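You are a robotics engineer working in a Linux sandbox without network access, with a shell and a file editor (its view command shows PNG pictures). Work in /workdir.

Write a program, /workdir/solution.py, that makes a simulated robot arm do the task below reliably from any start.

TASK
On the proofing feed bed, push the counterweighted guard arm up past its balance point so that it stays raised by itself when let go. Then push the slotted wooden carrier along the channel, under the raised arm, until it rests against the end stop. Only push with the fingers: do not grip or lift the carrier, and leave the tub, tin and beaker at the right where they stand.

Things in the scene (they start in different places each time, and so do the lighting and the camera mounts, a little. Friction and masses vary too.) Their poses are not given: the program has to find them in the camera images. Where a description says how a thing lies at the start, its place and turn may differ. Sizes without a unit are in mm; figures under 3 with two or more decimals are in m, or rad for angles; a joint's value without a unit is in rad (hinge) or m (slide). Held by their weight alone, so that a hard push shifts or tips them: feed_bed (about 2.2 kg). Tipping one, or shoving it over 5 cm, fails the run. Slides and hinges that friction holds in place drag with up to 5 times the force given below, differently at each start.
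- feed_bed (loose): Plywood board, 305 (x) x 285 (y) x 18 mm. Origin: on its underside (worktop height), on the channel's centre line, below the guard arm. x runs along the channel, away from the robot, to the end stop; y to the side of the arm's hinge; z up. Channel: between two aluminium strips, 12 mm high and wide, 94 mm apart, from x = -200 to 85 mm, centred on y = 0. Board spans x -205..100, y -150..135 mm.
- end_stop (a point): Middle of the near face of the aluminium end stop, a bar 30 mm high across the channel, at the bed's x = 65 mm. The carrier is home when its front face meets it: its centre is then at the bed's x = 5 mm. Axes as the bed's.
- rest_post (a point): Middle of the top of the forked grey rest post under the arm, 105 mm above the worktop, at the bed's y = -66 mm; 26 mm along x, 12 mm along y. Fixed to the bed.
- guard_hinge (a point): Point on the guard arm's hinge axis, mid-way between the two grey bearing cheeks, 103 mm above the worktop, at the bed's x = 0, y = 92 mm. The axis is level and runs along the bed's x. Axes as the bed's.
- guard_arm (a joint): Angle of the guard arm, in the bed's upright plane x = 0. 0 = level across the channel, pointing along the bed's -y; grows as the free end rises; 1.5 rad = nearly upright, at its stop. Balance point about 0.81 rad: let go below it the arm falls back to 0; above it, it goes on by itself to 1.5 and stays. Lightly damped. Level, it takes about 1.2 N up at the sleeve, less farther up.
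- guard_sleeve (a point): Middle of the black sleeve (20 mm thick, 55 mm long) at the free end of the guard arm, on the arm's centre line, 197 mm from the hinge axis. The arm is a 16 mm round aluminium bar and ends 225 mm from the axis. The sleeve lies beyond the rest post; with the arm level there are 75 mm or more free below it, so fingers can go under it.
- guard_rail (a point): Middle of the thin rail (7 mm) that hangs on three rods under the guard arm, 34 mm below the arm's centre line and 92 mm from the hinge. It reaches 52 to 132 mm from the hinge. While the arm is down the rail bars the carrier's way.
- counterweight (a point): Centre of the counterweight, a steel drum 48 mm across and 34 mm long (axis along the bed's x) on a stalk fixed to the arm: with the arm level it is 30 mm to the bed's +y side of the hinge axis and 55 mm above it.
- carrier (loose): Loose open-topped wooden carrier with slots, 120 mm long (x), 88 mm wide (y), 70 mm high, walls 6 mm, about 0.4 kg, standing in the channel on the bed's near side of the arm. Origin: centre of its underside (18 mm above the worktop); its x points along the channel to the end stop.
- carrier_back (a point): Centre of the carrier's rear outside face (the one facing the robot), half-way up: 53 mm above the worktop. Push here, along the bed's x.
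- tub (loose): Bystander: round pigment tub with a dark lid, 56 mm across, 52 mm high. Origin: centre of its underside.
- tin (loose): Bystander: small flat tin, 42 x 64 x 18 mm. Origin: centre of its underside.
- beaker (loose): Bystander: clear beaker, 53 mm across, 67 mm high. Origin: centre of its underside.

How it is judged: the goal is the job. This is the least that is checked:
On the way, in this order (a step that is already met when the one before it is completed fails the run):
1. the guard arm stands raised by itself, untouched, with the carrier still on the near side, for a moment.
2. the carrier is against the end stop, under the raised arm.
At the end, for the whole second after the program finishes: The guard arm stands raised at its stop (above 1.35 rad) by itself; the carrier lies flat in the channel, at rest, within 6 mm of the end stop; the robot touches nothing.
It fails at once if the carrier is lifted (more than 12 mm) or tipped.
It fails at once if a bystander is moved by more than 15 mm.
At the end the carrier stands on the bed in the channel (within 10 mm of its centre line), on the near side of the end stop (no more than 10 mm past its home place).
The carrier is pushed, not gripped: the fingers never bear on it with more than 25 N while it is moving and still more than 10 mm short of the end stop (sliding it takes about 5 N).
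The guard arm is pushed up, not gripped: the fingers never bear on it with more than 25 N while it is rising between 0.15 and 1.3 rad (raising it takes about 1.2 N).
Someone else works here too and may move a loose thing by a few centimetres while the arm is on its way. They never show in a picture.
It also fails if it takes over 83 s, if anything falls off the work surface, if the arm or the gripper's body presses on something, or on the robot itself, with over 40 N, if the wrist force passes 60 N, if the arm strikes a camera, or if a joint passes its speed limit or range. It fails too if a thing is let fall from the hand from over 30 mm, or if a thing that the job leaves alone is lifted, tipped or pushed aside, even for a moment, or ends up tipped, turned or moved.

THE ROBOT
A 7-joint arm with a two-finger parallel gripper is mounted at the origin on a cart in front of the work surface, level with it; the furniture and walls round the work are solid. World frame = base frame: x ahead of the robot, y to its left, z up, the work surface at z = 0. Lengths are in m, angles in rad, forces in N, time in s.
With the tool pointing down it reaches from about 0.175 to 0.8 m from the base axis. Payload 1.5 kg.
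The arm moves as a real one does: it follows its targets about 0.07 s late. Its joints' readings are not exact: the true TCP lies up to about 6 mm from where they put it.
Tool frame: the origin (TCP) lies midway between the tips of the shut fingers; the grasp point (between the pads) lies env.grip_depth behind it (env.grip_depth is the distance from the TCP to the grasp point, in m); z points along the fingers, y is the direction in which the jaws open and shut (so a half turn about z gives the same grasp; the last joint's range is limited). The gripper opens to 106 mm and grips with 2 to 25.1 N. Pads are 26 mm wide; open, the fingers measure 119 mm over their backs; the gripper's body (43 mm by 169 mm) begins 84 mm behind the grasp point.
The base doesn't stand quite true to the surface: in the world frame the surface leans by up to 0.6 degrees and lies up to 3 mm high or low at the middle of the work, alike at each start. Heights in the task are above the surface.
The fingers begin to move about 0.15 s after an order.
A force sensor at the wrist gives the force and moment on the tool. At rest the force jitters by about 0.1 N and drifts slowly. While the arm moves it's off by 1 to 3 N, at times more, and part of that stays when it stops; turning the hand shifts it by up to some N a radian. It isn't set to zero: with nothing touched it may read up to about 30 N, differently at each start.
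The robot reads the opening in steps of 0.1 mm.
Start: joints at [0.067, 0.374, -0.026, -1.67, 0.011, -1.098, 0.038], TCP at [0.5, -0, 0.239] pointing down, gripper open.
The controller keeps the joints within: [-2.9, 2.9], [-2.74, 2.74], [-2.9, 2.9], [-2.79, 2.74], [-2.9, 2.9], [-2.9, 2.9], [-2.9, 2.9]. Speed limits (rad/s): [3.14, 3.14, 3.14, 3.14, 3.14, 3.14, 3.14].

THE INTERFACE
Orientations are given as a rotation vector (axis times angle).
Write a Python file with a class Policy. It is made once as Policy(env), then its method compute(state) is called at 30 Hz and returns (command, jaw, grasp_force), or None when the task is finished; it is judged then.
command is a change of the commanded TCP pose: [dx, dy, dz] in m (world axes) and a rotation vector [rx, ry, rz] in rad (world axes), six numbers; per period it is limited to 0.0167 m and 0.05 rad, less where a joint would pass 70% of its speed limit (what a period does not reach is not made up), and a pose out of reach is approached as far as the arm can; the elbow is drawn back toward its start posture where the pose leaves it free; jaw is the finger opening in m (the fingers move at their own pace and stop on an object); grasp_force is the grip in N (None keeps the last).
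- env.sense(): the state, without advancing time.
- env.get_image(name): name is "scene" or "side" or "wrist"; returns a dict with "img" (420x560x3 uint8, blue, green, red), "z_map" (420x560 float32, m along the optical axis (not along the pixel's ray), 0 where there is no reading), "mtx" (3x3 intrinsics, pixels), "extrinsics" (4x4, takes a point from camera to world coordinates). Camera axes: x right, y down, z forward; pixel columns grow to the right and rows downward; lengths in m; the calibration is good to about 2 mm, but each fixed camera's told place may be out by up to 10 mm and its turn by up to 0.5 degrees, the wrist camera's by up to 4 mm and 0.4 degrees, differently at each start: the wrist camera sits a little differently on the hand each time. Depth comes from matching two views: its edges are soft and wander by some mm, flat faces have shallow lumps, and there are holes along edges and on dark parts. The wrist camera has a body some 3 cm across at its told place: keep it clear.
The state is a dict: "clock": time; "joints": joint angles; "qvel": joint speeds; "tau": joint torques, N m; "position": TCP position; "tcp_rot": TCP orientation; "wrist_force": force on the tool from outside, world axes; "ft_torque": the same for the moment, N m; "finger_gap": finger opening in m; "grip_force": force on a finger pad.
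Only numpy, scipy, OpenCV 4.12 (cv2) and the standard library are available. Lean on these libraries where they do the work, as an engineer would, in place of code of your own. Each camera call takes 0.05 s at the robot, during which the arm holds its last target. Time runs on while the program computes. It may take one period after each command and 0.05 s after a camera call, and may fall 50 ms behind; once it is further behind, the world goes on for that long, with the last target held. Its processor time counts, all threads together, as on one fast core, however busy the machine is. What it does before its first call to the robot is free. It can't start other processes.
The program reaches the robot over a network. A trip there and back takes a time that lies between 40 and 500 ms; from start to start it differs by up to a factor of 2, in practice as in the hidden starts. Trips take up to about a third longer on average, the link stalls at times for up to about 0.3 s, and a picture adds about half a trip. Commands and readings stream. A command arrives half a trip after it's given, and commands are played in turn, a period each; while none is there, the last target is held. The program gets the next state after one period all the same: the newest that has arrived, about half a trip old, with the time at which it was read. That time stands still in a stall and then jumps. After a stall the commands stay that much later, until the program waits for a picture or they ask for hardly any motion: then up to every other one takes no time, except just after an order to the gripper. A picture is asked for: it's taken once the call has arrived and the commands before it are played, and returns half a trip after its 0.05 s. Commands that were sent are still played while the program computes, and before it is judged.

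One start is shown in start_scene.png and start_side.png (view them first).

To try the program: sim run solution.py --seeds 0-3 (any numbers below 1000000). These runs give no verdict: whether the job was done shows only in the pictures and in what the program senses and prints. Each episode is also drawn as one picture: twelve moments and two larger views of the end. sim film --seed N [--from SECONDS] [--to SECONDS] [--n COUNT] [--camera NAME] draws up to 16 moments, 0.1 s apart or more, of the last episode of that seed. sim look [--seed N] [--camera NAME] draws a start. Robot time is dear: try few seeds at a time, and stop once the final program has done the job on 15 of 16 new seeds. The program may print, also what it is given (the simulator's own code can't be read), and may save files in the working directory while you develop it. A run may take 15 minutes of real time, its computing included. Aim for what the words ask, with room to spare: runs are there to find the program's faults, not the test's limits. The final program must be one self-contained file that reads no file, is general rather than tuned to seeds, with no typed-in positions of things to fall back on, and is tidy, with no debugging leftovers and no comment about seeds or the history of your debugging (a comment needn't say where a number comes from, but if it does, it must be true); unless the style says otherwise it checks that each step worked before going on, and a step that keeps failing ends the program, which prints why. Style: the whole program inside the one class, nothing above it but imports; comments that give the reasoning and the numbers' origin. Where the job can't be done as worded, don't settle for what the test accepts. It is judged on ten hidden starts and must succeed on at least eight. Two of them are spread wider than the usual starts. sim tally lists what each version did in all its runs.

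View /workdir/start_scene.png

View /workdir/start_side.png

```bash
cd /workdir; ls -la; sim --help; sim run --help; sim look --help; sim film --help; nproc; python3 -V
```

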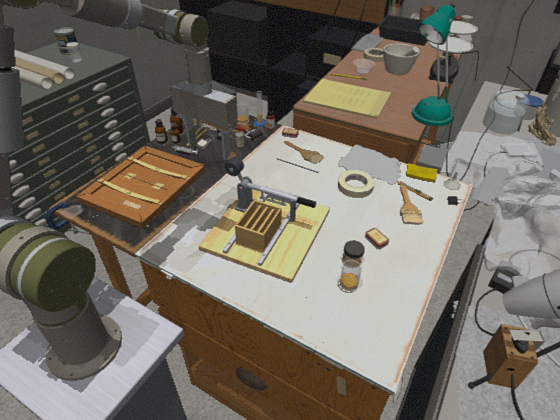

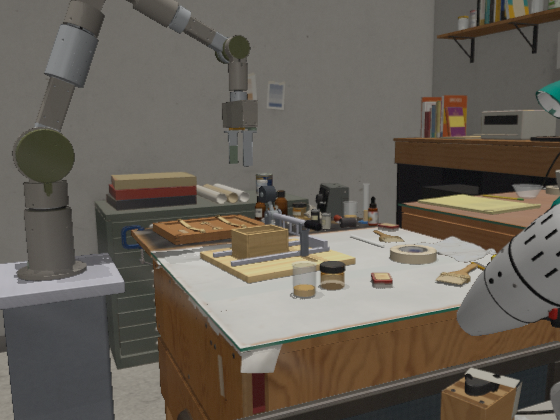

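```text
total 756
drwxr-xr-x  3 agent agent   4096 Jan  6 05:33 .
drwxr-xr-x 23 root  root    4096 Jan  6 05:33 ..
drwxr-xr-x  2 agent agent   4096 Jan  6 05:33 pics
-rw-r--r--  1 agent agent 448703 Jan  1  1970 start_scene.png
-rw-r--r--  1 agent agent 309129 Jan  1  1970 start_side.png
usage: sim [-h] {run,look,film,tally} ...

positional arguments:
  {run,look,film,tally}

options:
  -h, --help            show this help message and exit
usage: sim run [-h] [--seeds SEEDS] [--film] program

positional arguments:
  program

options:
  -h, --help     show this help message and exit
  --seeds SEEDS
  --film
usage: sim look [-h] [--seed SEED] [--camera CAMERA]

options:
  -h, --help       show this help message and exit
  --seed SEED
  --camera CAMERA
usage: sim film [-h] [--seed SEED] [--from START] [--to STOP] [--n N]
                [--camera CAMERA]

options:
  -h, --help       show this help message and exit
  --seed SEED
  --from START
  --to STOP
  --n N
  --camera CAMERA
4
Python 3.13.15
```

```bash
cd /workdir; mkdir -p dev; cat > dev/grab.py <<'E'
import numpy as np, pickle, time, os
class Policy:
    def __init__(s, env):
        s.env=env
        print([a for a in dir(env) if not a.startswith('_')], env.grip_depth)
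        d={}
        d['state']=env.sense(); print(d['state'])
        for n in ('scene','side','wrist'):
            d[n]=env.get_image(n); print(n, env.sense()['clock'], d[n]['mtx'], d[n]['extrinsics'])
        k=len([f for f in os.listdir('/workdir/dev') if f.startswith('g_')])
        pickle.dump(d,open('/workdir/dev/g_%d.pkl'%k,'wb'))
    def compute(s,st): return None
E
sim run dev/grab.py --seeds 0; ls dev pics; sim look --seed 1 --camera wrist; sim tally
```

```text
seed 0: ran (2.38 s)
  peaks (forces smoothed over 0.04 s; joint_speed as a share of its limit): {'wrist_N': 0.22, 'joint_speed': 0.0}
  printed:
    ['IKError', 'get_image', 'grip_depth', 'sense'] 0.0115
    {'clock': 0.0, 'joints': array([ 0.06730943,  0.38060265, -0.025288  , -1.67668209,  0.01265747,
           -1.09861656,  0.03784421]), 'qvel': array([-0.00259303,  0.00827227,  0.00098482, -0.00743955,  0.00324699,
            0.00116758,  0.00029365]), 'tau': array([ -0.0566278 , -23.19460711,  -1.50512956,   9.20171522,
            -0.6398418 ,   0.04245414,   0.06051934]), 'position': array([0.49616797, 0.00082114, 0.23268565]), 'tcp_rot': array([-3.14025471e+00, -1.29557715e-04,  2.23492020e-02]), 'wrist_force': array([  3.34775513,   6.4312647 , -10.77216895]), 'ft_torque': array([ 0.11564568, -0.09228708, -0.02179104]), 'grip_force': 0.0, 'finger_gap': 0.105984}
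    scene 0.2583 [[408.60950275   0.         283.24553403]
     [  0.         408.60950275 203.57181888]
     [  0.           0.           1.        ]] [[ 0.49833214 -0.59850493  0.62726145 -0.18413284]
     [-0.86660023 -0.32227332  0.38097762 -0.64786715]
     [-0.02586735 -0.73343831 -0.67926367  0.85505119]
     [ 0.          0.          0.          1.        ]]
    side 0.6333 [[540.03598602   0.         280.28269627]
     [  0.         540.03598602 213.34805001]
     [  0.           0.           1.        ]] [[ 0.91554837 -0.09262723  0.3913967  -0.00325639]
     [-0.40128285 -0.14440253  0.90449985 -1.41500705]
     [-0.02726264 -0.98517415 -0.16937722  0.33913748]
     [ 0.          0.          0.          1.        ]]
    wrist 0.9917 [[334.15004703   0.         278.98335588]
     [  0.         334.15004703 209.55871121]
     [  0.           0.           1.        ]] [[ 8.22701088e-04 -9.58446884e-01 -2.85269862e-01  5.72325096e-01]
     [-9.99998587e-01 -1.20676117e-03  1.17052868e-03  1.30479469e-02]
     [-1.46614215e-03  2.85268496e-01 -9.58446522e-01  3.83934914e-01]
     [ 0.00000000e+00  0.00000000e+00  0.00000000e+00  1.00000000e+00]]
1 run
dev:
g_0.pkl
grab.py

pics:
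picture: /workdir/pics/look_1.png
version 1, dev/grab.py: 1 runs, on seeds 0; peak wrist force 0 N, highest fall 0 mm, largest shift of a thing to be left alone 0 mm
The program as it stands hasn't run.
```

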